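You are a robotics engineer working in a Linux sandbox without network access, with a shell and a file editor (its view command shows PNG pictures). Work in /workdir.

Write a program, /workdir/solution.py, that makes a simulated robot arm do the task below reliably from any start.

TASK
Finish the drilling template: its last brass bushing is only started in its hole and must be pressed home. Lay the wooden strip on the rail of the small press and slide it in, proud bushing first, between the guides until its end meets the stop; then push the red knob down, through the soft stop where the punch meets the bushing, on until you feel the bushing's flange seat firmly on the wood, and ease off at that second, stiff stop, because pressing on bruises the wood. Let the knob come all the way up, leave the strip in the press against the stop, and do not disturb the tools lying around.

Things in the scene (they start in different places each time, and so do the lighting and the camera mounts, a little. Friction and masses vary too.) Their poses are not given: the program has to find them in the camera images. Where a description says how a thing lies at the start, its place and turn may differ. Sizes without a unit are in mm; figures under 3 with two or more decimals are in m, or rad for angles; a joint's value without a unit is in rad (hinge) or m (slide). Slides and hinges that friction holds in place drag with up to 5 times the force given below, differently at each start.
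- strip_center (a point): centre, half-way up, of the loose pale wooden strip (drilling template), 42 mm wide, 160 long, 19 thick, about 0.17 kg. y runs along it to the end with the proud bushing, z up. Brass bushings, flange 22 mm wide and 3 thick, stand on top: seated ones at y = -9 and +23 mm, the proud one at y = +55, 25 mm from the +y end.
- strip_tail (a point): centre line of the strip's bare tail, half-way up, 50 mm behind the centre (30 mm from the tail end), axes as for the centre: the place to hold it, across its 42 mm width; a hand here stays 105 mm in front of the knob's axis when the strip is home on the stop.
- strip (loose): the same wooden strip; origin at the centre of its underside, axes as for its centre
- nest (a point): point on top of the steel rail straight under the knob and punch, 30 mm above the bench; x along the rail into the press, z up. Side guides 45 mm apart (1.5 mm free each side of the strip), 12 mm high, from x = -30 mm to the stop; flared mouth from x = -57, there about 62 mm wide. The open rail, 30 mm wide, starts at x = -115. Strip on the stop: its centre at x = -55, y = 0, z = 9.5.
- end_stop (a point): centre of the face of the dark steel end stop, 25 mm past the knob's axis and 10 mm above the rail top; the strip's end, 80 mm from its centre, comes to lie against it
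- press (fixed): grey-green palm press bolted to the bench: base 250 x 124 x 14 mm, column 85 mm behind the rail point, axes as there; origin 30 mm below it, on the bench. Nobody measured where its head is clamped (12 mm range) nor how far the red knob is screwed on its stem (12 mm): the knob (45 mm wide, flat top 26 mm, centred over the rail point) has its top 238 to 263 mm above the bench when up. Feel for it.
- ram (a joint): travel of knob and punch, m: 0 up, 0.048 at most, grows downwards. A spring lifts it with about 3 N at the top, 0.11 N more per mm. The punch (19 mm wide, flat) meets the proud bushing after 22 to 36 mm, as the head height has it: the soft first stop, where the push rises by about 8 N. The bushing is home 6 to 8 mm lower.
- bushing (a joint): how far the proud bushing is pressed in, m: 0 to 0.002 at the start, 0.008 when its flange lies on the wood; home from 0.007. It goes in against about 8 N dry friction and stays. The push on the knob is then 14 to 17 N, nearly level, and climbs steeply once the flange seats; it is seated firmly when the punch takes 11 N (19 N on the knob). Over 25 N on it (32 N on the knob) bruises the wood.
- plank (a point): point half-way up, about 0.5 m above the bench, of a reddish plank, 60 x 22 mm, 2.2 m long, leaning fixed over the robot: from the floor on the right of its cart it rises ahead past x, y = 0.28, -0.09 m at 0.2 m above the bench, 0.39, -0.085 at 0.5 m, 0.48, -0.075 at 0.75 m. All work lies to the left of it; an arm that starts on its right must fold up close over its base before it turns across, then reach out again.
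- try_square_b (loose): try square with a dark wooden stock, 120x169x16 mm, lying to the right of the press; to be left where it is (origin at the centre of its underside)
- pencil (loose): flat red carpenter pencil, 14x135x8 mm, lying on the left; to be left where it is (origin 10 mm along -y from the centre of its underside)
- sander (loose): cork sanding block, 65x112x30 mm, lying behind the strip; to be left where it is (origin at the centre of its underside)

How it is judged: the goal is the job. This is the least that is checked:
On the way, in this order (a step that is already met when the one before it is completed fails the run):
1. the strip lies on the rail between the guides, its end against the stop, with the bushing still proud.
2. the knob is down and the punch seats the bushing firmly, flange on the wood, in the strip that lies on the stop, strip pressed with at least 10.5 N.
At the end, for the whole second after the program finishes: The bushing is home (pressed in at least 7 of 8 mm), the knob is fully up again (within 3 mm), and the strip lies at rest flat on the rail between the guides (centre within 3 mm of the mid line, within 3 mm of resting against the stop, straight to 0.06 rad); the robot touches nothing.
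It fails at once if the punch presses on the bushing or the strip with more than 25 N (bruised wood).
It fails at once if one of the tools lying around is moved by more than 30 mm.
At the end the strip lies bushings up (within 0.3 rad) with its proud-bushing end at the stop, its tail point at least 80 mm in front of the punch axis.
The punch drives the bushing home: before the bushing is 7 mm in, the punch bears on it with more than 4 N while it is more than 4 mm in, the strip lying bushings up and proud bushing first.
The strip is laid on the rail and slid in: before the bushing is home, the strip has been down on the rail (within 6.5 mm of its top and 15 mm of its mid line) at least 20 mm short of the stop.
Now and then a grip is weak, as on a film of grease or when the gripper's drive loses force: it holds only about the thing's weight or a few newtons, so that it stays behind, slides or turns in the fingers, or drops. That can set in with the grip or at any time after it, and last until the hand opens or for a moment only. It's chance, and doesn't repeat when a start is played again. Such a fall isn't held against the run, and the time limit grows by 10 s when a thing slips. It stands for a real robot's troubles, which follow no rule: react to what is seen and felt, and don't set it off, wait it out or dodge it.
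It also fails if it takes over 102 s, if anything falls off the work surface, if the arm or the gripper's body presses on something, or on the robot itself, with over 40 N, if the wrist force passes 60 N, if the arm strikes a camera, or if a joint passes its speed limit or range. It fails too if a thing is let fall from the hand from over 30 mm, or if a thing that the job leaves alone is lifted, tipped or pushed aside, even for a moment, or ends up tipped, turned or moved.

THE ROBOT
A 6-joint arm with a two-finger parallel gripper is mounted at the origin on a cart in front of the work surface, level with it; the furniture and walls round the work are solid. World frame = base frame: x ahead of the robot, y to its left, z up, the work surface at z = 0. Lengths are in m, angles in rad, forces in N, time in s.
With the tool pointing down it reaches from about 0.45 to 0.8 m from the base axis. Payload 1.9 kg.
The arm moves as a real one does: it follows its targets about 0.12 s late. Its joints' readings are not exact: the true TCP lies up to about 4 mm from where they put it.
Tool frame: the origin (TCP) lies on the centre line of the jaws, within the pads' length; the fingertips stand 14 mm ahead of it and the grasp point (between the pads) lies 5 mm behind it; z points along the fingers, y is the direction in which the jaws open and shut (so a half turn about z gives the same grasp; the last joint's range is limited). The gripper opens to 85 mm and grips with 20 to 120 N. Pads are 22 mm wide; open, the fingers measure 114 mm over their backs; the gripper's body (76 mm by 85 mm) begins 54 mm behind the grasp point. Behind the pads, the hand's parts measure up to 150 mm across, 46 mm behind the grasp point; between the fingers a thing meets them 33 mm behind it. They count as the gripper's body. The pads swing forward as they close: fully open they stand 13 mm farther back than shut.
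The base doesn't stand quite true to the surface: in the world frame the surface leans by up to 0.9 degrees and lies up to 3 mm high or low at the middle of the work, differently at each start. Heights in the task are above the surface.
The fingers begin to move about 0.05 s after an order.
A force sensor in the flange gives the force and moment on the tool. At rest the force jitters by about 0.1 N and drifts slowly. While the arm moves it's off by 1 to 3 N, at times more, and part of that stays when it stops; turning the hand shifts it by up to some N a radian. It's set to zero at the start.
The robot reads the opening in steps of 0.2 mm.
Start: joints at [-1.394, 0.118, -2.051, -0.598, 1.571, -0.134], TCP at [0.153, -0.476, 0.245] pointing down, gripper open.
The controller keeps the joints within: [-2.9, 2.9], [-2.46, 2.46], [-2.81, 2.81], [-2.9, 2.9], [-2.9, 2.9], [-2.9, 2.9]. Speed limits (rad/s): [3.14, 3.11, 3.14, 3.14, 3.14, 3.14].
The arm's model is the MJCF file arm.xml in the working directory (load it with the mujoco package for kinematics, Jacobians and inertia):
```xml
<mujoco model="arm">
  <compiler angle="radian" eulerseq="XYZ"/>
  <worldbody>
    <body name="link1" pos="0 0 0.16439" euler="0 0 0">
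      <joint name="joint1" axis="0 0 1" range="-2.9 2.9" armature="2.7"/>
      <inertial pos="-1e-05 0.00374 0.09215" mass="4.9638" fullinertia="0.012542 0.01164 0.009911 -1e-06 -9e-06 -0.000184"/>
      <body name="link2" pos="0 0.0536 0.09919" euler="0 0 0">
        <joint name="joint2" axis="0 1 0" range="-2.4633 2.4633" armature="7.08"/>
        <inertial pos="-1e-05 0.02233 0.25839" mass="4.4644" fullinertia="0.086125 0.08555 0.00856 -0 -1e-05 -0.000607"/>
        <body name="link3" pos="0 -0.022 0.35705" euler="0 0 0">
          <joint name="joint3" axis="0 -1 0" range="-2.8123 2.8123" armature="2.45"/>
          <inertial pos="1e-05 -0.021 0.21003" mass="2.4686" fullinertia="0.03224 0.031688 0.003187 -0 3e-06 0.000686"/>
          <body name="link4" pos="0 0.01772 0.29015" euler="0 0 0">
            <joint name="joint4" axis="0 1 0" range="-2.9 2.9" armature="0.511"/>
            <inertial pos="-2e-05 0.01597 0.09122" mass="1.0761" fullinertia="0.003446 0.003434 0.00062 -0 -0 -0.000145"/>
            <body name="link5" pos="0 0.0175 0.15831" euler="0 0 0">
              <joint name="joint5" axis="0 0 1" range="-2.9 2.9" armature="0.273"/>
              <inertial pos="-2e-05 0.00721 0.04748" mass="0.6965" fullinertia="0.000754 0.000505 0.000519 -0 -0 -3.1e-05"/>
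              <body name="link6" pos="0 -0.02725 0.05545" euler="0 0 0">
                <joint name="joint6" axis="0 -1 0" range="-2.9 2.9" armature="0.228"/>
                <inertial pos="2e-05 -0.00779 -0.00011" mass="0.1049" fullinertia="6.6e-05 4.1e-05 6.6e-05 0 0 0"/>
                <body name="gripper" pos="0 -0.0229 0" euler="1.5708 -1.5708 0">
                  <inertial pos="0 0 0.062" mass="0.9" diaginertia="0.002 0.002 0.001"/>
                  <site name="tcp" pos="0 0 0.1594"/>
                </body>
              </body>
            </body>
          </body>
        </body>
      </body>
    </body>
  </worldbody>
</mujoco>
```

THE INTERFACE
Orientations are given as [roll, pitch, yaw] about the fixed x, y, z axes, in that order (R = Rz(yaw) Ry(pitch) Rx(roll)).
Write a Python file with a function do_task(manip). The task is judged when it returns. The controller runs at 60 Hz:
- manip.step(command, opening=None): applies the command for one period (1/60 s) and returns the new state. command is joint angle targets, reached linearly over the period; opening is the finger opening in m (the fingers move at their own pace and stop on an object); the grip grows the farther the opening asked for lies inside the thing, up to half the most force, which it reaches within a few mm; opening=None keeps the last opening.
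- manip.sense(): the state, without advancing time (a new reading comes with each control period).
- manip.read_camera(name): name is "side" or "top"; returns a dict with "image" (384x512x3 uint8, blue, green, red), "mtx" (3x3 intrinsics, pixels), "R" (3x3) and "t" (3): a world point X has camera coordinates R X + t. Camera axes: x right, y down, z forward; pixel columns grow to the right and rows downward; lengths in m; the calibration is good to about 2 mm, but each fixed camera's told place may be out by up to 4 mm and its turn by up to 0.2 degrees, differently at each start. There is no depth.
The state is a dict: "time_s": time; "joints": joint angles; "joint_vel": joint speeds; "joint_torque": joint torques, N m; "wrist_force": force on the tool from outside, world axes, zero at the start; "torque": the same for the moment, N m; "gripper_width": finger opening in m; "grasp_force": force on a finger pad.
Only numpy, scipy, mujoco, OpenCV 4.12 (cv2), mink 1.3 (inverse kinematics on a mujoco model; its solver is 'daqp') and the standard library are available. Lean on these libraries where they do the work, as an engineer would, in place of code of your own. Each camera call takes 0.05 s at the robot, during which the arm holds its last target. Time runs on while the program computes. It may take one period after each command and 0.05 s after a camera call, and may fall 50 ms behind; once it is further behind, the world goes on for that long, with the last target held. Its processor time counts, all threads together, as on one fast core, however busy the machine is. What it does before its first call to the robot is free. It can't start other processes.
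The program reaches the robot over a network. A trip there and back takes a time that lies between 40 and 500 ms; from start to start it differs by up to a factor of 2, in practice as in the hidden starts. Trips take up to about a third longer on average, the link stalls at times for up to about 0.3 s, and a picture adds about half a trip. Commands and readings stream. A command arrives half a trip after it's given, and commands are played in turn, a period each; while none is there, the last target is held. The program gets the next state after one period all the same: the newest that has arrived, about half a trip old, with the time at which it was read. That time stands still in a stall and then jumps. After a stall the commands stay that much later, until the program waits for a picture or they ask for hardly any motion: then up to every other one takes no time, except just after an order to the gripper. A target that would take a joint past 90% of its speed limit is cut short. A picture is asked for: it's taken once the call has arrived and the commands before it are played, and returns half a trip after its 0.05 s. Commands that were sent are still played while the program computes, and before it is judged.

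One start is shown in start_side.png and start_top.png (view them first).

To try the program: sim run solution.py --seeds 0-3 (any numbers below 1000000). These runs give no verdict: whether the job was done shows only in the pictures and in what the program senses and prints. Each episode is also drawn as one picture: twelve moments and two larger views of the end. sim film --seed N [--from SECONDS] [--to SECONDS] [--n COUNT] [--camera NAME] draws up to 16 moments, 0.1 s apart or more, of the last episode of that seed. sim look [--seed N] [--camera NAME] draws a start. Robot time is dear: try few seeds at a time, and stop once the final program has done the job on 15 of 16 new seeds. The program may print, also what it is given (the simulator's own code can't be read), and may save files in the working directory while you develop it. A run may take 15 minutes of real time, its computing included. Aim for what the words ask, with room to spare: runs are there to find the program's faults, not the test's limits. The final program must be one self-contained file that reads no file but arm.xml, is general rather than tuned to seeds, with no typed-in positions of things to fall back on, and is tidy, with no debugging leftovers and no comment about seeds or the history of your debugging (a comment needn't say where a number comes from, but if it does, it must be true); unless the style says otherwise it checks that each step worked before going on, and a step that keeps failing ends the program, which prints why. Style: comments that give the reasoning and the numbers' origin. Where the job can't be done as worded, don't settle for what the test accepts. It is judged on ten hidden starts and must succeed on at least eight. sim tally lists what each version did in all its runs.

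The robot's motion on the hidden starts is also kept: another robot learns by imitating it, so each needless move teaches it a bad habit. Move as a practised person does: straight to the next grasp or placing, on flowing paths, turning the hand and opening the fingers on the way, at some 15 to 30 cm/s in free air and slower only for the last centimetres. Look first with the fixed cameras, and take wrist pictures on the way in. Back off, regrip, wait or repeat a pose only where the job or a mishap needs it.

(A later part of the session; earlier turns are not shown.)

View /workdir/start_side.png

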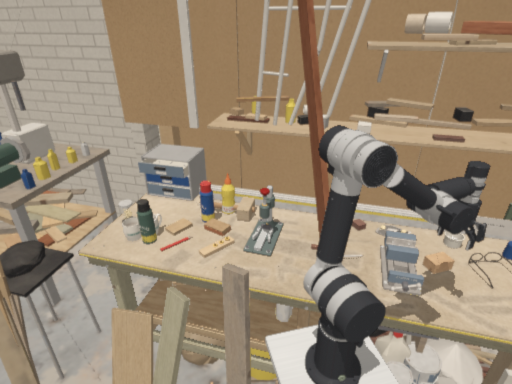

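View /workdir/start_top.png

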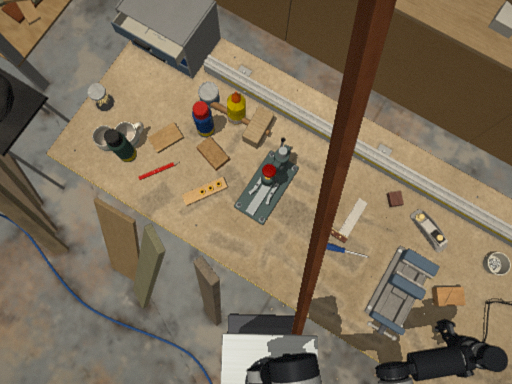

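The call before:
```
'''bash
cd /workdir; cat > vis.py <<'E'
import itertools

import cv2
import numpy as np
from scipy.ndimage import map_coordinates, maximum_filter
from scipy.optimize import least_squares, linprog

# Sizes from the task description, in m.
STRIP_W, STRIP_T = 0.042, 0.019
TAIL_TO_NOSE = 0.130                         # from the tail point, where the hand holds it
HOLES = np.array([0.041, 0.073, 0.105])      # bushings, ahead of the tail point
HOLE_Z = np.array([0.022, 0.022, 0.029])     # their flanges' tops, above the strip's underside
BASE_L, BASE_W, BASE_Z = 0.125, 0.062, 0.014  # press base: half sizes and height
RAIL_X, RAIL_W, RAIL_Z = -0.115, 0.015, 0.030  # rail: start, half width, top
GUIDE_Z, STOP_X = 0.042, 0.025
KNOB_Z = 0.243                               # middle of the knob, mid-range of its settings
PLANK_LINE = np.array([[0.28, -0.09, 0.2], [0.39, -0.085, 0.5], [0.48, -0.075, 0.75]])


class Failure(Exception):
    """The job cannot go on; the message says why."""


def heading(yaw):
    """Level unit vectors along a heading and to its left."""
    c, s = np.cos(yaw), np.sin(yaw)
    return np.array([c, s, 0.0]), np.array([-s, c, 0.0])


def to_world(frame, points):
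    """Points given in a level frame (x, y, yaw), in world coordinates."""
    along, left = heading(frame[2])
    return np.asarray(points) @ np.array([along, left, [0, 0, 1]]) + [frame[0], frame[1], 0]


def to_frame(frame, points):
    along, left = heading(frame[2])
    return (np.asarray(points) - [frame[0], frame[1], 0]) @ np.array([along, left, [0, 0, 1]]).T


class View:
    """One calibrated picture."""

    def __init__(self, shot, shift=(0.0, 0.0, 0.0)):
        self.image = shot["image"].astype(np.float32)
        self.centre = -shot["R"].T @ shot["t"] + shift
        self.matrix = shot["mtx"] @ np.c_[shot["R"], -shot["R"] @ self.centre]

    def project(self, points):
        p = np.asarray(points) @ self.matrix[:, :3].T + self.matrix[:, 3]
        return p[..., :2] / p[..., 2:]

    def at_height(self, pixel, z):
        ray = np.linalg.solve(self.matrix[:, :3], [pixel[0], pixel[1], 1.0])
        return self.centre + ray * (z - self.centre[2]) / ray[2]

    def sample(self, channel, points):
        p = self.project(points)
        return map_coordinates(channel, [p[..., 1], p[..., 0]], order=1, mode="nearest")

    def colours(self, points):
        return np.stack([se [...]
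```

View /workdir/a.png

```text
c0_877.pkl [ 0.6347  0.0938 -0.6448] knob [-2.4799 -1.9715] res [-0.7 -1.2 -0.1 -0.2 -0.2  2.8] 0.03 0.35
      [(58, array([ 0.5907,  0.3772, -1.6654])), (-4, array([ 0.78  ,  0.3249, -1.9885])), (-16, array([ 0.1888, -0.0747, -0.2677])), (-27, array([ 0.4445, -0.1459, -0.2527])), (-28, array([ 0.3291, -0.1152,  2.8465])), (-32, array([ 0.2024, -0.0805, -0.2481])), (-32, array([0.5793, 0.2316, 1.5092])), (-33, array([ 0.5854, -0.1844,  2.8606])), (-34, array([ 0.3532, -0.1702, -0.322 ])), (-34, array([ 0.783 , -0.3303,  2.7652])), (-36, array([ 0.4578, -0.1498, -0.2453])), (-38, array([ 0.5989, -0.1874,  2.8666])), (-38, array([ 0.6464, -0.2785, -0.3476])), (-40, array([ 0.7025, -0.217 , -0.2382])), (-40, array([ 0.35  , -0.1682, -0.332 ])), (-42, array([ 0.5171, -0.1646, -0.2674])), (-42, array([ 0.487 , -0.1573, -0.2542])), (-43, array([ 0.6278, -0.196 ,  2.86  ])), (-43, array([ 0.17  , -0.0998, -0.3408])), (-44, array([ 0.844 , -0.2534,  2.8756])), (-45, array([ 0.6575, -0.205 ,  2.8479])), (-46, array([ 0.6143, -0.1934,  2.8484])), (-48, array([ 0.6893, -0.212 ,  2.8725])), (-50, array([ 0.4874, -0.2178,  2.7801])), (-52, array([ 0.491 , -0.2189,  2.7842])), (-55, array([ 0.3435, -0.1185,  2.8644])), (-55, array([ 0.4739, -0.1532, -0.265 ])), (-56, array([ 0.548 , -0.175 , -0.2422])), (-57, array([ 0.3394, -0.1648, -0.3282])), (-60, array([ 0.3068, -0.1509,  2.7675])), (-60, array([ 1.069 , -0.315 ,  2.8684])), (-61, array([0.7237, 0.1901, 1.1968])), (-62, array([ 0.325 , -0.1594, -0.3286])), (-63, array([ 0.3091, -0.1517, -0.351 ])), (-64, array([ 0.4342, -0.2005,  2.7516])), (-64, array([ 0.3647, -0.1732,  2.7625])), (-64, array([ 0.3178, -0.155 ,  2.7673])), (-66, array([ 1.084 , -0.3189,  2.8692])), (-67, array([ 0.4454, -0.2041,  2.7589])), (-68, array([ 0.3286, -0.1603, -0.334 ])), (-68, array([ 1.0516, -0.3104,  2.8694])), (-68, array([ 0.181 , -0.1039, -0.3415])), (-69, array([ 0.3756, -0.1772,  2.7644])), (-69, array([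 0.8288, -0.2501,  2.8667])), (-70, array([ 0.6435, -0.2004,  2.8617])), (-71, array([ 0.5026, -0.1621, -0.2519])), (-72, array([ 1.0363, -0.3066,  2.8656])), (-72, array([ 0.4048, -0.1879,  2.7696])), (-73, array([ 0.9278, -0.2773, -0.2484])), (-73, array([ 0.2982, -0.1471, -0.3577])), (-73, array([ 0.2304, -0.0879, -0.2491])), (-74, array([ 0.9428, -0.2814, -0.2468])), (-74, array([ 0.4151, -0.1923,  2.7643])), (-74, array([ 0.3357, -0.1625,  2.7584])), (-75, array([ 1.003 , -0.2974,  2.868 ])), (-76, array([ 0.7731, -0.3262,  2.7676])), (-76, array([ 0.3459, -0.1667,  2.7567])), (-76, array([ 0.477 , -0.2139,  2.7832])), (-77, array([ 0.2389, -0.1256, -0.3447])), (-77, array([ 0.2281, -0.1214, -0.3463])), (-77, array([ 0.9872, -0.2932,  2.8689])), (-78, array([ 0.4298, -0.142 , -0.2518])), (-78, array([ 0.9104, -0.2729, -0.2466])), (-78, array([ 0.8953, -0.2685, -0.2512])), (-79, array([ 1.0195, -0.3019,  2.8666])), (-79, array([ 0.4022, -0.1342, -0.2529])), (-79, array([ 0.5925, -0.259 , -0.3389])), (-79, array([ 0.3447, -0.1188, -0.2482])), (-80, array([ 0.218 , -0.0844, -0.2474])), (-80, array([ 0.846 , -0.2557, -0.2471])), (-80, array([ 0.2678, -0.137 , -0.34  ])), (-80, array([ 0.6363, -0.2749, -0.3442])), (-80, array([ 0.4624, -0.209 ,  2.7772])), (-81, array([ 0.3733, -0.1261, -0.256 ])), (-81, array([ 0.3578, -0.1225, -0.2492])), (-81, array([ 0.4157, -0.1378, -0.2547])), (-81, array([ 0.5635, -0.1783, -0.2492])), (-81, array([ 0.7045, -0.2163,  2.8654])), (-82, array([ 0.4659, -0.2102,  2.7776])), (-82, array([ 0.3861, -0.1307, -0.2443])), (-82, array([ 0.5431, -0.1728,  2.8593])), (-82, array([ 0.6744, -0.2071,  2.8822])), (-82, array([ 0.6877, -0.2123, -0.2481])), (-82, array([ 0.3994, -0.1337,  2.8622])), (-82, array([ 0.4279, -0.1412,  2.8638])), (-83, array([ 0.2584, -0.0955, -0.2497])), (-83, array([ 0.4988, -0.1606,  2.8634])), (-83, array([ 0.4858, -0.1567,  2.8651])), (-83, array([ 0.5707, -0.1805,  2.8601])), (-83, array([ 0.8619, -0.2598, -0.2469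])), (-83, array([ 0.5141, -0.1651,  2.8574])), (-84, array([ 0.5714, -0.2507, -0.3434])), (-84, array([ 0.2869, -0.1031, -0.2496])), (-84, array([ 0.5494, -0.2425, -0.3442])), (-84, array([ 0.1993, -0.1101, -0.3506])), (-84, array([ 0.6137, -0.2669, -0.3397])), (-84, array([ 0.8784, -0.2642, -0.2478])), (-85, array([ 0.5273, -0.168 ,  2.8687])), (-85, array([ 0.2455, -0.0918, -0.2485])), (-85, array([ 0.5814, -0.2544, -0.3443])), (-85, array([ 0.7507, -0.3176,  2.7719])), (-85, array([ 0.3714, -0.126 ,  2.8627])), (-85, array([ 0.6038, -0.2632, -0.3377])), (-86, array([ 0.3591, -0.1222,  2.8646])), (-86, array([ 0.4428, -0.1453,  2.8608])), (-86, array([ 0.5566, -0.1766,  2.8587])), (-87, array([ 0.5327, -0.1716, -0.232 ])), (-87, array([ 0.4149, -0.1377,  2.8604])), (-87, array([ 0.2785, -0.1407, -0.3454])), (-88, array([ 0.2096, -0.1141, -0.3514])), (-88, array([ 0.6254, -0.2713, -0.3369])), (-88, array([ 0.274 , -0.0992, -0.2521])), (-88, array([ 0.5946, -0.1861, -0.2564])), (-89, array([ 0.7083, -0.3019,  2.7691])), (-90, array([ 0.7409, -0.3137,  2.7738])), (-90, array([ 0.3019, -0.1069, -0.2519])), (-90, array([ 0.7625, -0.3217,  2.7751])), (-90, array([ 0.6862, -0.2938,  2.7678])), (-91, array([ 0.7181, -0.3058,  2.7675])), (-91, array([ 0.7354, -0.2251,  2.8581])), (-92, array([ 0.6968, -0.2981,  2.7632])), (-92, array([ 0.7296, -0.3096,  2.7734])), (-92, array([ 0.5602, -0.2461, -0.3489])), (-93, array([ 0.4565, -0.1489,  2.8648])), (-94, array([ 0.3865, -0.1298,  2.8634])), (-94, array([ 0.6096, -0.1906, -0.2549])), (-95, array([ 0.5785, -0.1826, -0.2503])), (-96, array([ 0.7504, -0.2294,  2.8593])), (-96, array([ 0.3154, -0.111 , -0.2477])), (-97, array([ 0.6564, -0.2035, -0.2522])), (-98, array([ 0.7195, -0.2207,  2.8643])), (-98, array([ 0.6399, -0.1993, -0.2507])), (-99, array([ 0.6251, -0.1948, -0.2554])), (-102, array([ 0.7974, -0.2418,  2.8631])), (-102, array([ 0.7659, -0.2335,  2.8602])), (-103, array([ 0.7809, -0.2374,  2.8645])), (-105, array([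 0.9706, -0.2888,  2.8675])), (-105, array([ 0.6718, -0.2079, -0.2507])), (-107, array([ 0.8295, -0.251 , -0.2492])), (-108, array([ 0.8128, -0.246 ,  2.8651]))] 154 [0.6  0.59 0.56 0.55 0.55 0.55 0.54 0.54]
c1_878.pkl [ 0.5952  0.0017 -0.6143] knob [-3.0275 -1.8373] res [-0.8 -0.7 -0.1  0.1  0.3  2.8] 0.02 0.39
      [(28, array([ 0.6105,  0.3282, -1.4955])), (7, array([ 0.9794,  0.3182, -2.1244])), (-2, array([ 0.6097,  0.2963, -1.4255])), (-3, array([ 0.9758,  0.3133, -2.111 ])), (-7, array([ 0.5061, -0.3103,  1.4244])), (-17, array([ 0.8304, -0.3104,  2.7994])), (-17, array([ 0.5766, -0.2302,  2.7925])), (-20, array([ 0.7568,  0.1134, -0.5027])), (-23, array([ 0.6408, -0.2483,  2.8305])), (-24, array([ 0.5012, -0.2054, -0.286 ])), (-26, array([ 0.766 , -0.2879, -0.2915])), (-30, array([ 0.4387, -0.1822, -0.3213])), (-32, array([ 0.7476, -0.2026, -0.2084])), (-34, array([ 0.8902, -0.2344,  2.9104])), (-37, array([ 0.6921, -0.2632, -0.3151])), (-38, array([ 0.9053, -0.3318,  2.8229])), (-40, array([0.9043, 0.186 , 1.0872])), (-41, array([0.9067, 0.1915, 1.082 ])), (-43, array([0.6342, 0.1523, 1.7625])), (-43, array([ 1.0553, -0.3808,  2.8113])), (-50, array([ 0.9165, -0.3353, -0.3044])), (-55, array([0.6248, 0.1828, 1.6912])), (-56, array([ 0.4659, -0.1935, -0.2885])), (-58, array([ 0.6053, -0.2371,  2.8231])), (-65, array([0.9298, 0.0249, 2.6931])), (-65, array([ 1.025 , -0.3707,  2.8151])), (-69, array([ 0.886 , -0.3257, -0.2995])), (-70, array([ 0.6588, -0.2552,  2.8069])), (-72, array([ 0.9952, -0.3607,  2.8195])), (-75, array([ 0.9814, -0.3566,  2.817 ])), (-78, array([ 0.9652, -0.3513,  2.8179])), (-79, array([ 0.826 , -0.3067, -0.2965])), (-80, array([ 0.856 , -0.3164, -0.2947])), (-82, array([ 0.8424, -0.3118, -0.2987])), (-83, array([ 0.5762, -0.2287, -0.2851])), (-83, array([ 0.562 , -0.2244, -0.2824])), (-83, array([ 0.3167, -0.1457, -0.2902])), (-85, array([ 0.5202, -0.2093, -0.3049])), (-86, array([ 0.4095, -0.1271, -0.2065])), (-86, array([ 0.8113, -0.3023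, -0.292 ])), (-86, array([ 0.456 , -0.1896,  2.8209])), (-87, array([ 0.5521, -0.1586,  2.9124])), (-88, array([ 0.6726, -0.2586,  2.8242])), (-89, array([ 0.5906, -0.233 , -0.2861])), (-89, array([ 0.5332, -0.215 , -0.2888])), (-89, array([ 0.5474, -0.2192, -0.2912])), (-90, array([ 0.6867, -0.2631,  2.8213])), (-91, array([ 0.6056, -0.2379, -0.2821])), (-91, array([ 0.7992,  0.0903, -0.4792])), (-91, array([ 0.9506, -0.3462,  2.8224])), (-91, array([ 0.6485, -0.2512, -0.282 ])), (-92, array([ 0.6195, -0.242 , -0.2843])), (-92, array([ 0.7301, -0.2763,  2.826 ])), (-92, array([ 0.7591, -0.285 ,  2.8284])), (-92, array([ 0.7882, -0.2939,  2.8306])), (-93, array([ 0.7453, -0.2806,  2.8311])), (-94, array([ 0.7158, -0.2718,  2.8276])), (-98, array([ 0.7965, -0.2974, -0.2942])), (-98, array([0.9133, 0.0334, 2.6987])), (-99, array([ 0.6351, -0.2468, -0.2859])), (-99, array([ 0.7746, -0.29  ,  2.8268])), (-100, array([ 0.7017, -0.2672,  2.8294])), (-106, array([ 0.9357, -0.3417,  2.8194])), (-128, array([ 0.7824,  0.0984, -0.4785])), (-134, array([ 0.5302, -0.1662, -1.756 ])), (-173, array([0.8861, 0.0455, 2.678 ]))] 175 [0.7  0.61 0.6  0.56 0.55 0.55 0.54 0.53]
c2_881.pkl [ 0.5642  0.0068 -0.4163] knob [-6.1569 -1.3631] res [-0.9 -0.9 -0.2 -1.1 -0.9  2.4] 0.02 0.52
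      [(52, array([ 0.5837,  0.333 , -0.9045])), (44, array([ 0.2771, -0.1165, -0.2534])), (30, array([ 0.3065, -0.1254, -0.2455])), (26, array([ 0.2664, -0.1126, -0.2639])), (14, array([ 0.2957, -0.1214, -0.2581])), (0, array([ 0.5319, -0.3325,  1.2072])), (-2, array([0.8735, 0.1114, 1.34  ])), (-2, array([ 0.7114,  0.3287, -1.543 ])), (-6, array([ 0.3321, -0.1318, -0.2531])), (-8, array([ 0.9703, -0.3073,  2.8637])), (-8, array([ 0.798 , -0.2599, -0.2567])), (-9, array([ 0.418 , -0.1549,  2.862 ])), (-10, array([ 0.9388, -0.2987,  2.8609])), (-11, array([ 0.5173, -0.1826,  2.8559])), (-11, array([ 0.3358, -0.132 , -0.2604])), (-11, array([ 0.3765, -0.1435, -0.2564])), (-11, array([ 0.766 , -0.2512, -0.2582])), (-11, array([ 0.7888, -0.2577,  2.8598])), (-12, array([ 0.4731, -0.17  ,  2.8645])), (-12, array([ 0.6257, -0.2134,  2.8489])), (-12, array([ 0.4852, -0.1732, -0.2641])), (-12, array([ 0.648 , -0.219 , -0.2554])), (-12, array([ 0.4476, -0.1629,  2.8674])), (-13, array([ 0.4764, -0.1716,  2.853 ])), (-14, array([ 0.8293, -0.2691, -0.251 ])), (-15, array([ 0.4364, -0.1606,  2.8559])), (-15, array([ 0.4069, -0.1526,  2.8515])), (-15, array([0.7213, 0.1663, 1.6658])), (-16, array([ 0.9068, -0.2903,  2.8572])), (-24, array([0.677 , 0.2206, 2.2901])), (-28, array([ 0.6724, -0.27  ,  2.8024])), (-32, array([ 0.7114,  0.312 , -1.5301])), (-35, array([ 0.2763, -0.1388,  2.8306])), (-37, array([ 0.8082, -0.3168,  2.7784])), (-38, array([0.7195, 0.1829, 1.6537])), (-44, array([ 0.534 , -0.2233, -0.312 ])), (-49, array([ 0.9246,  0.2949, -1.8807])), (-52, array([ 0.8921, -0.3411, -0.2997])), (-54, array([ 0.308 , -0.1498,  2.8177])), (-56, array([ 1.031 , -0.3865,  2.8096])), (-58, array([ 0.9882, -0.3728,  2.8052])), (-58, array([ 0.404 , -0.1823,  2.807 ])), (-58, array([ 1.002 , -0.377 ,  2.8097])), (-60, array([0.8765, 0.1248, 1.327 ])), (-61, array([ 0.8632, -0.3314, -0.3025])), (-62, array([ 0.973 , -0.3674,  2.81  ])), (-62, array([ 0.9595, -0.3627,  2.8151])), (-63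, array([ 0.4332, -0.1916,  2.8065])), (-66, array([ 0.8205, -0.318 , -0.2955])), (-68, array([ 0.8496, -0.3268, -0.3047])), (-68, array([ 0.3374, -0.1601,  2.8068])), (-71, array([ 0.8342, -0.322 , -0.3014])), (-73, array([0.8858, 0.1542, 1.3421])), (-74, array([ 0.5637, -0.2349, -0.2908])), (-74, array([ 0.2946, -0.1456, -0.3055])), (-80, array([ 0.1988, -0.1141, -0.3052])), (-82, array([ 0.7029, -0.279 ,  2.8178])), (-82, array([ 0.6709, -0.2669, -0.3339])), (-84, array([ 0.1689, -0.1053, -0.2949])), (-86, array([ 0.2107, -0.0888, -0.2102])), (-88, array([ 0.2653, -0.1364, -0.3052])), (-93, array([ 0.7919, -0.3089, -0.2942])), (-93, array([ 0.3533, -0.1209,  2.9086])), (-95, array([ 0.5011, -0.1546, -0.2219])), (-95, array([ 0.9169,  0.265 , -1.8886])), (-99, array([ 0.9311, -0.3534,  2.8165])), (-99, array([ 0.4568, -0.1451,  2.9014])), (-100, array([ 0.6433, -0.1883,  2.8978])), (-101, array([ 0.2798, -0.1044, -0.2111])), (-106, array([ 0.4223, -0.1366,  2.9083])), (-110, array([ 0.3145, -0.1119, -0.2181])), (-139, array([ 0.9123,  0.2521, -1.8792])), (-184, array([ 0.5873, -0.1974, -1.9852])), (-280, array([ 0.1366, -0.096 , -0.2828]))] 175 [0.66 0.64 0.63 0.63 0.63 0.63 0.62 0.62]
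c3_876.pkl [ 0.6655  0.0564 -0.2725] knob [2.0921 1.6995] res [-1.1 -0.9 -0.1 -0.3 -0.8  2. ] 0.03 0.96
      [(97, array([ 0.2477, -0.102 , -0.277 ])), (83, array([ 0.2762, -0.1113, -0.2593])), (29, array([ 0.6054,  0.2561, -1.0416])), (5, array([0.6999, 0.1564, 1.2316])), (0, array([ 0.5808, -0.2238,  2.099 ])), (-5, array([ 0.6223, -0.2149, -0.2681])), (-6, array([ 0.7482, -0.2527, -0.2508])), (-7, array([ 0.3875, -0.1441,  2.8344])), (-7, array([ 0.5914, -0.2038, -0.2917])), (-8, array([ 0.8062, -0.2681, -0.2636])), (-8, array([ 0.7764, -0.26  , -0.2623])), (-8, array([ 0.9466, -0.3085,  2.8455])), (-8, array([ 1.0133, -0.3697,  0.9207])), (-9, array([ 0.7306, -0.2478,  2.8207])), (-9, array([ 0.7626, -0.2555,  2.8463])), (-9, array([ 0.8891, -0.2912,  2.8578])), (-9, array([ 0.8355, -0.276 , -0.2804])), (-9, array([ 0.7459, -0.2488, -0.2842])), (-10, array([ 0.4168, -0.151 ,  2.8505])), (-10, array([ 0.9753, -0.3184,  2.8321])), (-10, array([ 0.8856, -0.2916,  2.8313])), (-13, array([ 0.9169, -0.3001,  2.8473])), (-13, array([ 0.7336, -0.2711,  0.3883])), (-14, array([ 0.8422, -0.3016,  2.2222])), (-19, array([ 1.1083, -0.2591, -2.3399])), (-30, array([ 0.7967,  0.1322, -0.5568])), (-39, array([ 0.7512,  0.2932, -1.9483])), (-40, array([ 0.4243, -0.1855, -0.3142])), (-42, array([ 0.3863, -0.1233, -0.2269])), (-47, array([ 0.5624, -0.233 ,  2.7936])), (-47, array([ 0.8806, -0.3448, -0.3139])), (-48, array([0.6818, 0.1316, 2.1424])), (-50, array([ 0.9879, -0.3825,  2.7787])), (-51, array([ 1.0189, -0.3921,  2.7971])), (-58, array([ 0.5282, -0.158 ,  2.8889])), (-58, array([ 0.8504, -0.333 , -0.3287])), (-63, array([0.9222, 0.0575, 2.6239])), (-65, array([ 0.3408, -0.1567,  2.7863])), (-70, array([ 0.3704, -0.1667,  2.7898])), (-73, array([ 0.2234, -0.083 , -0.2277])), (-73, array([ 0.2065, -0.079 , -0.2271])), (-74, array([ 0.3484, -0.1138,  2.8883])), (-77, array([ 0.2555, -0.0906, -0.2303])), (-78, array([ 1.079 , -0.2936,  2.8763])), (-80, array([ 1.0493, -0.2854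,  2.8882])), (-80, array([ 0.2324, -0.1187, -0.3173])), (-81, array([ 0.4002, -0.1773,  2.7891])), (-82, array([ 0.9375, -0.2574, -0.2359])), (-83, array([ 0.203 , -0.1082, -0.3207])), (-83, array([ 1.0303, -0.281 ,  2.8894])), (-84, array([ 0.6319, -0.2581, -0.3125])), (-84, array([ 0.6177, -0.2526, -0.3134])), (-85, array([ 0.4293, -0.134 ,  2.8835])), (-87, array([ 0.7559, -0.2999,  2.7956])), (-88, array([ 0.3708, -0.1199, -0.2221])), (-88, array([ 0.8858, -0.0967,  1.0947])), (-89, array([ 0.9578,  0.0303, -2.125 ])), (-89, array([ 0.4907, -0.1488, -0.2307])), (-89, array([ 0.9074, -0.2506, -0.2278])), (-90, array([ 0.9737,  0.0589, -2.1225])), (-90, array([ 0.2385, -0.0872, -0.2205])), (-90, array([ 0.4618, -0.142 ,  2.8834])), (-91, array([ 0.2624, -0.129 , -0.3217])), (-91, array([ 0.4797, -0.1466,  2.8805])), (-92, array([ 0.3653, -0.1178,  2.8876])), (-92, array([ 0.3973, -0.1258,  2.8845])), (-93, array([ 0.8884, -0.2463, -0.2269])), (-93, array([ 0.3534, -0.1154, -0.2249])), (-93, array([ 0.2876, -0.0986, -0.2319])), (-94, array([ 0.9018, -0.0682,  1.0928])), (-94, array([ 0.7701, -0.3052,  2.7968])), (-95, array([ 0.2715, -0.095 , -0.2236])), (-95, array([ 0.5129, -0.1539,  2.8936])), (-96, array([ 0.6325, -0.184 ,  2.8853])), (-96, array([ 0.4954, -0.1498,  2.8914])), (-96, array([ 0.4462, -0.1385,  2.8774])), (-97, array([ 0.555 , -0.1232, -2.235 ])), (-97, array([ 0.3381, -0.1107, -0.2355])), (-97, array([ 0.3047, -0.1021, -0.2391])), (-97, array([ 0.5082, -0.1531, -0.23  ])), (-99, array([ 0.3201, -0.1066, -0.2325])), (-100, array([ 0.4135, -0.1292,  2.8923])), (-101, array([ 0.65  , -0.1882,  2.8866])), (-109, array([ 0.3806, -0.1211,  2.8948])), (-132, array([ 0.4673, -0.2401,  0.9479])), (-149, array([ 0.2348, -0.1502,  0.4474])), (-150, array([ 0.2828, -0.1664,  0.4771])), (-161, array([ 0.5075, -0.0975, -1.048 ])), (-171, array([ 0.3673, -0.0887, -2.7195])), (-175, array([ 0.4134, -0.1011, -2.6915])), (-203, array([ 0.8704, -0.22  , -2.8143])),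 (-214, array([ 0.7549, -0.1845, -0.9411]))] 258 [0.87 0.67 0.67 0.66 0.65 0.65 0.65 0.64]
< truncated lines 9-26 >
...-0.2108, -0.2324])), (-9, array([ 0.743 , -0.2311,  2.8569])), (-9, array([ 0.7459, -0.2318,  2.8602])), (-10, array([ 1.0446, -0.3101,  2.845 ])), (-10, array([ 0.616 , -0.1969,  2.8525])), (-10, array([ 0.8063, -0.2469, -0.2347])), (-10, array([ 0.5079, -0.1639, -0.2899])), (-10, array([ 0.8087, -0.2462,  2.8838])), (-10, array([ 0.4515, -0.1533,  2.8664])), (-10, array([ 0.605 , -0.1933, -0.2523])), (-10, array([ 0.8411, -0.2859,  0.5058])), (-11, array([ 0.7124, -0.2219,  2.8712])), (-11, array([ 0.7763, -0.2382,  2.8804])), (-11, array([ 0.5548, -0.1795,  2.8757])), (-11, array([ 0.4133, -0.1429, -0.2401])), (-11, array([ 0.6023, -0.1918, -0.2599])), (-11, array([ 0.4755, -0.1571, -0.2632])), (-12, array([ 0.8259, -0.2527,  2.8555])), (-12, array([ 0.6802, -0.2123,  2.8867])), (-12, array([ 0.9447,  0.2678, -2.1327])), (-12, array([ 0.6852, -0.2134, -0.2582])), (-13, array([ 0.9478, -0.283 ,  2.877 ])), (-13, array([ 0.5867, -0.1846,  2.9081])), (-13, array([ 0.8784, -0.2708,  2.5125])), (-14, array([ 0.419 , -0.1435,  2.8812])), (-14, array([ 0.9287, -0.2832,  2.6409])), (-15, array([ 0.8335, -0.2757,  0.3718])), (-15, array([ 0.9044, -0.269 , -0.2737])), (-16, array([ 0.855 , -0.2847,  0.434 ])), (-16, array([ 1.1026, -0.3246,  2.8677])), (-16, array([ 0.4342, -0.1487,  2.8679])), (-16, array([0.6825, 0.2296, 2.2246])), (-16, array([ 0.9614, -0.2871, -0.2445])), (-18, array([ 0.5125, -0.2049, -0.2788])), (-19, array([ 0.9079, -0.2913,  2.3487])), (-19, array([ 0.4023, -0.1399,  2.8696])), (-19, array([ 0.9061, -0.284 ,  2.5798])), (-19, array([ 0.6234, -0.2391,  2.8169])), (-20, array([ 0.8128, -0.2717,  0.369 ])), (-21, array([ 0.456 , -0.1852, -0.3007])), (-21, array([ 0.8034,  0.3163, -2.3566])), (-21, array([ 0.5948, -0.2307,  2.8092])), (-21, array([ 1.0298, -0.3309,  2.2107])), (-22, array([0.6852, 0.1888, 0.8595])), (-22, array([ 0.3875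, -0.1354,  2.8867])), (-24, array([ 0.6522, -0.2474,  2.8296])), (-25, array([ 0.9428, -0.3099,  0.4837])), (-26, array([0.7016, 0.2115, 0.8156])), (-28, array([ 0.9705, -0.3061,  2.3602])), (-31, array([ 0.4843, -0.1946, -0.2951])), (-32, array([ 1.0555, -0.3332,  2.2687])), (-40, array([ 0.4114, -0.1724, -0.2863])), (-46, array([ 1.024 ,  0.1852, -2.3044])), (-51, array([0.8712, 0.1417, 1.0771])), (-53, array([ 0.5509, -0.2157,  2.8258])), (-59, array([ 0.8862, -0.3204, -0.2822])), (-61, array([ 0.9595,  0.2939, -2.1288])), (-63, array([ 1.0125, -0.36  ,  2.8188])), (-64, array([ 0.1983, -0.082 , -0.1728])), (-65, array([ 1.0259, -0.3632,  2.8285])), (-65, array([0.8865, 0.1675, 1.0806])), (-68, array([ 0.8732, -0.3159, -0.2909])), (-69, array([ 0.3269, -0.1068,  2.9242])), (-69, array([ 0.9848, -0.3517,  2.8133])), (-70, array([ 0.1839, -0.0771, -0.1916])), (-71, array([0.9304, 0.0732, 0.9116])), (-73, array([ 0.7825, -0.206 , -0.5634])), (-77, array([ 0.4218, -0.1768,  2.8157])), (-78, array([ 0.8458, -0.3067, -0.2973])), (-78, array([ 0.3419, -0.109 ,  2.9432])), (-79, array([ 0.7824,  0.2979, -2.3152])), (-81, array([ 0.3908, -0.1671,  2.8124])), (-82, array([ 1.0916, -0.2741,  2.9143])), (-83, array([ 0.8176, -0.2986, -0.2855])), (-88, array([ 1.0378, -0.2623,  2.9154])), (-88, array([ 0.957 , -0.342 ,  2.8236])), (-91, array([ 0.9489, -0.2429, -0.2029])), (-93, array([ 0.8951, -0.2312, -0.2026])), (-94, array([ 0.2518, -0.122 , -0.2985])), (-94, array([ 0.4883, -0.1418, -0.2117])), (-97, array([ 0.2828, -0.1319, -0.2991])), (-102, array([ 0.4751, -0.1398,  2.9101])), (-103, array([ 0.3658, -0.1158, -0.2016])), (-104, array([ 0.5041, -0.1452, -0.2144])), (-104, array([ 0.4912, -0.1433,  2.9116])), (-105, array([ 0.5219, -0.1489, -0.2178])), (-105, array([ 0.5086, -0.1467,  2.917 ])), (-106, array([ 0.6641, -0.1822,  2.8996])), (-109, array([ 0.3824, -0.1196, -0.1996])), (-109, array([ 0.4003, -0.1233, -0.2014])), (-109, array([ 0.6307, -0.1741,  2.9072])), (-110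, array([ 0.3579, -0.1135,  2.9208])), (-110, array([ 0.4349, -0.1308, -0.2009])), (-111, array([ 0.5777, -0.1616,  2.9178])), (-111, array([ 0.265 , -0.0938, -0.2001])), (-111, array([ 0.5252, -0.1502,  2.919 ])), (-112, array([ 0.5431, -0.1542,  2.9172])), (-112, array([ 0.215 , -0.0833, -0.1968])), (-112, array([ 0.4576, -0.1361,  2.9094])), (-112, array([ 0.4412, -0.1322,  2.9116])), (-113, array([ 0.6465, -0.1779,  2.9041])), (-114, array([ 0.3486, -0.1116, -0.2065])), (-114, array([ 0.9293,  0.2404, -2.1433])), (-114, array([ 0.3325, -0.108 , -0.2076])), (-116, array([ 0.2306, -0.0862, -0.2011])), (-116, array([ 0.1989, -0.1259,  0.2516])), (-117, array([ 0.4243, -0.1282,  2.9162])), (-118, array([ 0.2484, -0.0901, -0.2008])), (-118, array([ 0.3734, -0.1171,  2.9171])), (-118, array([ 0.2986, -0.1006, -0.2064])), (-119, array([ 0.2815, -0.0972, -0.202 ])), (-119, array([ 0.4079, -0.1244,  2.9186])), (-123, array([ 0.3912, -0.121 ,  2.9168])), (-124, array([ 0.3151, -0.1041, -0.2083])), (-151, array([ 1.0748, -0.2475, -2.7413])), (-155, array([ 0.9898, -0.2288, -2.7892])), (-180, array([ 0.8682, -0.2019, -0.8079])), (-191, array([ 0.3408, -0.0912, -2.9138])), (-238, array([ 0.9713, -0.2273, -2.8385])), (-251, array([ 0.7606, -0.1844, -0.6368])), (-263, array([ 0.9717, -0.2208, -2.7225])), (-264, array([ 0.9506, -0.2236, -2.8384])), (-266, array([ 0.9456, -0.2115, -0.9815])), (-267, array([ 0.8066, -0.1861, -0.816 ])), (-271, array([ 0.964 , -0.2193, -0.9141]))] 232 [0.76 0.74 0.73 0.73 0.73 0.73 0.71 0.71]
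cc_1085.pkl [ 0.6881  0.0949 -0.5408] knob [-0.9346  0.1829] res [-0.9 -1.7 -0.1 -0.3 -0.6  2.5] 0.02 0.17
      [(27, array([ 0.5415,  0.3596, -0.583 ])), (-21, array([ 0.6632, -0.2549, -0.2827])), (-28, array([ 0.8028, -0.2978,  2.828 ])), (-29, array([ 0.5697, -0.2279,  2.799 ])), (-31, array([0.6654, 0.2822, 2.6078])), (-51, array([ 0.3247, -0.1509, -0.2731])), (-55, array([ 0.9364, -0.2399, -0.1876])), (-59, array([ 0.9554, -0.2427, -0.2013])), (-59, array([ 0.9234, -0.2364, -0.1958])), (-60, array([ 0.403 , -0.1754, -0.2673])), (-61, array([ 0.8062, -0.2995, -0.2785])), (-64, array([ 0.8216, -0.3041, -0.2804])), (-64, array([ 0.8365, -0.3079, -0.2916])), (-65, array([ 1.0796, -0.2691,  2.9265])), (-65, array([ 0.4314, -0.1809, -0.3125])), (-65, array([ 0.3997, -0.1732, -0.2797])), (-68, array([ 0.9757, -0.352 ,  2.8208])), (-69, array([ 1.0982, -0.2736,  2.9173])), (-70, array([ 1.0664, -0.2666,  2.9222])), (-70, array([ 0.4647, -0.1926,  2.8358])), (-71, array([ 0.9613, -0.3467,  2.831 ])), (-72, array([ 0.946 , -0.3418,  2.8327])), (-72, array([ 0.6498, -0.251 , -0.2809])), (-75, array([ 0.5432, -0.2162,  2.8414])), (-75, array([ 0.5395, -0.2155,  2.8347])), (-81, array([ 0.7895, -0.2938,  2.8288])), (-85, array([ 0.775 , -0.2895,  2.8238])), (-90, array([ 0.6355, -0.2461, -0.2855]))] 111 [0.55 0.54 0.54 0.52 0.52 0.51 0.5  0.5 ]
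cc_1088.pkl [ 0.6205  0.0079 -0.3028] knob [-3.8665  1.1309] res [-0.8 -0.7 -0.2 -0.2 -0.5  3.1] 0.03 0.56
      [(31, array([ 0.5513,  0.3047, -1.4512])), (28, array([ 0.9223,  0.2434, -2.0735])), (-4, array([0.6805, 0.1508, 1.2103])), (-10, array([0.6773, 0.1352, 1.2446])), (-18, array([ 0.8848, -0.2651, -0.2176])), (-18, array([ 0.9142,  0.2315, -2.0568])), (-19, array([ 1.0419, -0.3045,  2.8646])), (-19, array([ 0.817 , -0.2449, -0.2519])), (-19, array([ 1.0561, -0.3081,  2.8697])), (-19, array([ 0.5373, -0.1737, -0.2432])), (-20, array([ 0.958 , -0.2832,  2.8636])), (-22, array([ 1.0269, -0.2989,  2.8917])), (-22, array([ 0.7373, -0.2255, -0.2423])), (-22, array([ 0.5667, -0.1814, -0.2444])), (-23, array([ 0.5512, -0.1776, -0.2389])), (-23, array([ 0.7682, -0.2344, -0.2311])), (-23, array([ 0.7357, -0.2266,  2.8633])), (-23, array([ 0.9149, -0.2707, -0.2453])), (-23, array([ 0.9009, -0.2664, -0.2497])), (-24, array([ 0.8786, -0.2626,  2.8704])), (-24, array([ 0.5808, -0.1846, -0.2493])), (-24, array([ 0.7078, -0.2188,  2.8673])), (-25, array([ 0.5947, -0.1885, -0.2488])), (-25, array([ 0.6926, -0.2142,  2.8746])), (-26, array([ 0.91  , -0.2697,  2.8845])), (-27, array([ 0.7219, -0.2227,  2.8637])), (-28, array([ 0.642 , -0.2463, -0.2487])), (-28, array([ 0.6786, -0.2108,  2.8713])), (-32, array([ 0.7351,  0.2863, -1.976 ])), (-38, array([0.5716, 0.16  , 1.7303])), (-49, array([ 1.0776, -0.3381,  2.1843])), (-56, array([ 0.8144, -0.2955, -0.2839])), (-57, array([ 0.8439, -0.3049, -0.2815])), (-61, array([0.8417, 0.082 , 1.1471])), (-62, array([ 0.83  , -0.2998, -0.2914])), (-65, array([ 0.9836, -0.3475,  2.8301])), (-65, array([ 0.9693, -0.3439,  2.8188])), (-67, array([ 0.7717, -0.2833, -0.2726])), (-69, array([ 0.954 , -0.3386,  2.8258])), (-69, array([ 0.7277,  0.2723, -1.9488])), (-76, array([ 1.0682, -0.2637,  2.9311])), (-78, array([ 1.0875, -0.2682,  2.9199])), (-78, array([ 0.8008, -0.2914, -0.2825])), (-79, array([ 0.925 , -0.2349, -0.1859])), (-81, array([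 1.0548, -0.2606,  2.9292])), (-81, array([ 0.9116, -0.2315, -0.1881])), (-82, array([ 0.9117, -0.3249,  2.8367])), (-87, array([ 1.0336, -0.2571,  2.9196])), (-88, array([ 0.7829, -0.2847,  2.8586])), (-90, array([ 0.9404, -0.3343,  2.8277])), (-90, array([ 0.9446, -0.2379, -0.1952])), (-90, array([ 0.8907, -0.2266, -0.1982])), (-96, array([0.8502, 0.1002, 1.149 ])), (-116, array([ 0.6388, -0.1724, -0.2032])), (-121, array([0.8563, 0.1132, 1.1352])), (-124, array([ 0.7815, -0.2037,  2.9121])), (-127, array([ 0.906 ,  0.2132, -2.0581])), (-196, array([ 0.997 , -0.2163, -1.0144]))] 188 [0.71 0.67 0.66 0.66 0.65 0.65 0.65 0.64]
cc_1091.pkl [ 0.6785  0.0795 -0.6234] knob [ 0.9948 -1.9671] res [-0.9 -1.9 -0.2 -0.5 -1.1  1.8] 0.03 0.26
      [(29, array([ 0.5808,  0.3431, -0.9255])), (-3, array([0.7092, 0.1938, 1.2078])), (-6, array([ 0.698 ,  0.4037, -0.3963])), (-7, array([ 0.344 , -0.1519, -0.2631])), (-8, array([ 0.6648, -0.2462, -0.2622])), (-8, array([0.6719, 0.2289, 2.272 ])), (-10, array([ 0.4214, -0.172 , -0.3008])), (-10, array([ 0.6937,  0.4046, -0.3887])), (-12, array([ 0.8053, -0.286 ,  2.8514])), (-13, array([ 0.5496, -0.2121,  2.8347])), (-13, array([ 0.3114, -0.142 , -0.2695])), (-13, array([ 0.4518, -0.1826,  2.8475])), (-14, array([ 0.5604, -0.2169,  2.8172])), (-15, array([ 1.1442, -0.251 , -2.6927])), (-15, array([ 0.3772, -0.1607, -0.2715])), (-17, array([ 0.4098, -0.1697, -0.2824])), (-26, array([ 0.5174, -0.2016,  2.8461])), (-26, array([ 0.4846, -0.1916,  2.8544])), (-28, array([ 0.7708,  0.3422, -1.9968])), (-29, array([0.7134, 0.2079, 1.1892])), (-31, array([ 1.0157, -0.3203,  0.5398])), (-32, array([ 0.7784,  0.3589, -2.0017])), (-37, array([ 0.4141, -0.1238, -0.1958])), (-42, array([0.8305, 0.3534, 2.813 ])), (-42, array([ 0.5571, -0.1538,  2.9235])), (-50, array([0.7201, 0.2249, 1.181 ])), (-53, array([ 0.8219, -0.291 , -0.2842])), (-61, array([0.8346, 0.3523, 2.8188])), (-63, array([ 0.7642,  0.3292, -1.9796])), (-69, array([ 0.9617, -0.3337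,  2.8337])), (-70, array([ 0.3368, -0.1496,  2.8346])), (-73, array([ 0.4287, -0.1281, -0.1738])), (-74, array([ 0.4313, -0.1768,  2.843 ])), (-75, array([ 0.3683, -0.1585,  2.8396])), (-76, array([ 0.3474, -0.1532,  2.8271])), (-79, array([ 0.3993, -0.1675,  2.8437])), (-79, array([ 0.4096, -0.1708,  2.8405])), (-79, array([ 0.4417, -0.18  ,  2.8422])), (-80, array([ 0.2911, -0.1356, -0.2736])), (-81, array([ 0.4992, -0.1415,  2.9282])), (-81, array([ 0.2283, -0.1168, -0.2768])), (-82, array([ 0.2591, -0.1264, -0.2726])), (-83, array([ 0.3016, -0.1387, -0.2743])), (-83, array([ 0.3787, -0.1613,  2.8427])), (-83, array([ 0.3561, -0.1122, -0.1902])), (-84, array([ 0.5723, -0.1549,  2.9456])), (-84, array([ 0.4699, -0.1348,  2.9386])), (-86, array([ 0.5132, -0.1446,  2.927 ])), (-86, array([ 0.5354, -0.1489, -0.1898])), (-86, array([ 0.197 , -0.1072, -0.2813])), (-88, array([ 0.3701, -0.1152, -0.1915])), (-89, array([ 0.2385, -0.1201, -0.2738])), (-91, array([ 0.5282, -0.1474,  2.9278])), (-91, array([ 0.3265, -0.1069, -0.1809])), (-93, array([ 0.2696, -0.1292, -0.276 ])), (-93, array([ 0.2079, -0.1098, -0.2881])), (-93, array([ 0.5428, -0.1502,  2.9323])), (-93, array([ 0.6785, -0.178 ,  2.9307])), (-94, array([ 0.3995, -0.1215, -0.1865])), (-95, array([ 0.4851, -0.1389,  2.9247])), (-95, array([ 0.2543, -0.0911, -0.1959])), (-96, array([ 0.3851, -0.118 , -0.1912])), (-96, array([ 0.4557, -0.1326,  2.9288])), (-96, array([ 0.4406, -0.13  ,  2.9231])), (-97, array([ 0.3973, -0.1213,  2.9222])), (-98, array([ 0.3421, -0.1091, -0.1941])), (-98, array([ 0.4265, -0.126 ,  2.9384])), (-102, array([ 0.2977, -0.0999, -0.196 ])), (-103, array([ 0.2831, -0.0981, -0.1815])), (-106, array([ 0.2408, -0.0886, -0.1893])), (-106, array([ 0.3839, -0.1178,  2.9291])), (-106, array([ 0.5509, -0.1519, -0.1909])), (-110, array([ 0.3126, -0.1034, -0.1901])), (-113, array([ 0.7255, -0.1873,  2.9323])), (-113, array([ 0.5823, -0.1584, -0.1883])), (-114, array([ 0.5663, -0.155 , -0.1941])),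 (-114, array([ 0.5977, -0.1618, -0.1886])), (-114, array([ 0.6291, -0.1686, -0.1805])), (-115, array([ 0.6453, -0.1709, -0.1939])), (-116, array([ 0.6941, -0.1811,  2.9297])), (-117, array([ 0.6133, -0.1645, -0.1919])), (-119, array([ 0.7725, -0.1964,  2.9401])), (-120, array([ 0.7093, -0.1846,  2.9267])), (-121, array([ 0.7409, -0.1907,  2.9315])), (-122, array([ 0.7564, -0.1939,  2.9283])), (-126, array([ 0.7883, -0.2005,  2.9275]))] 135 [0.6  0.54 0.53 0.53 0.53 0.52 0.52 0.52]
[[ 3.05813406e-01 -9.52091452e-01  1.68174233e-04]
 [-9.52091451e-01 -3.05813363e-01  2.37443077e-04]
 [-1.74637596e-04 -2.32730526e-04 -9.99999958e-01]] 3.10.0
```

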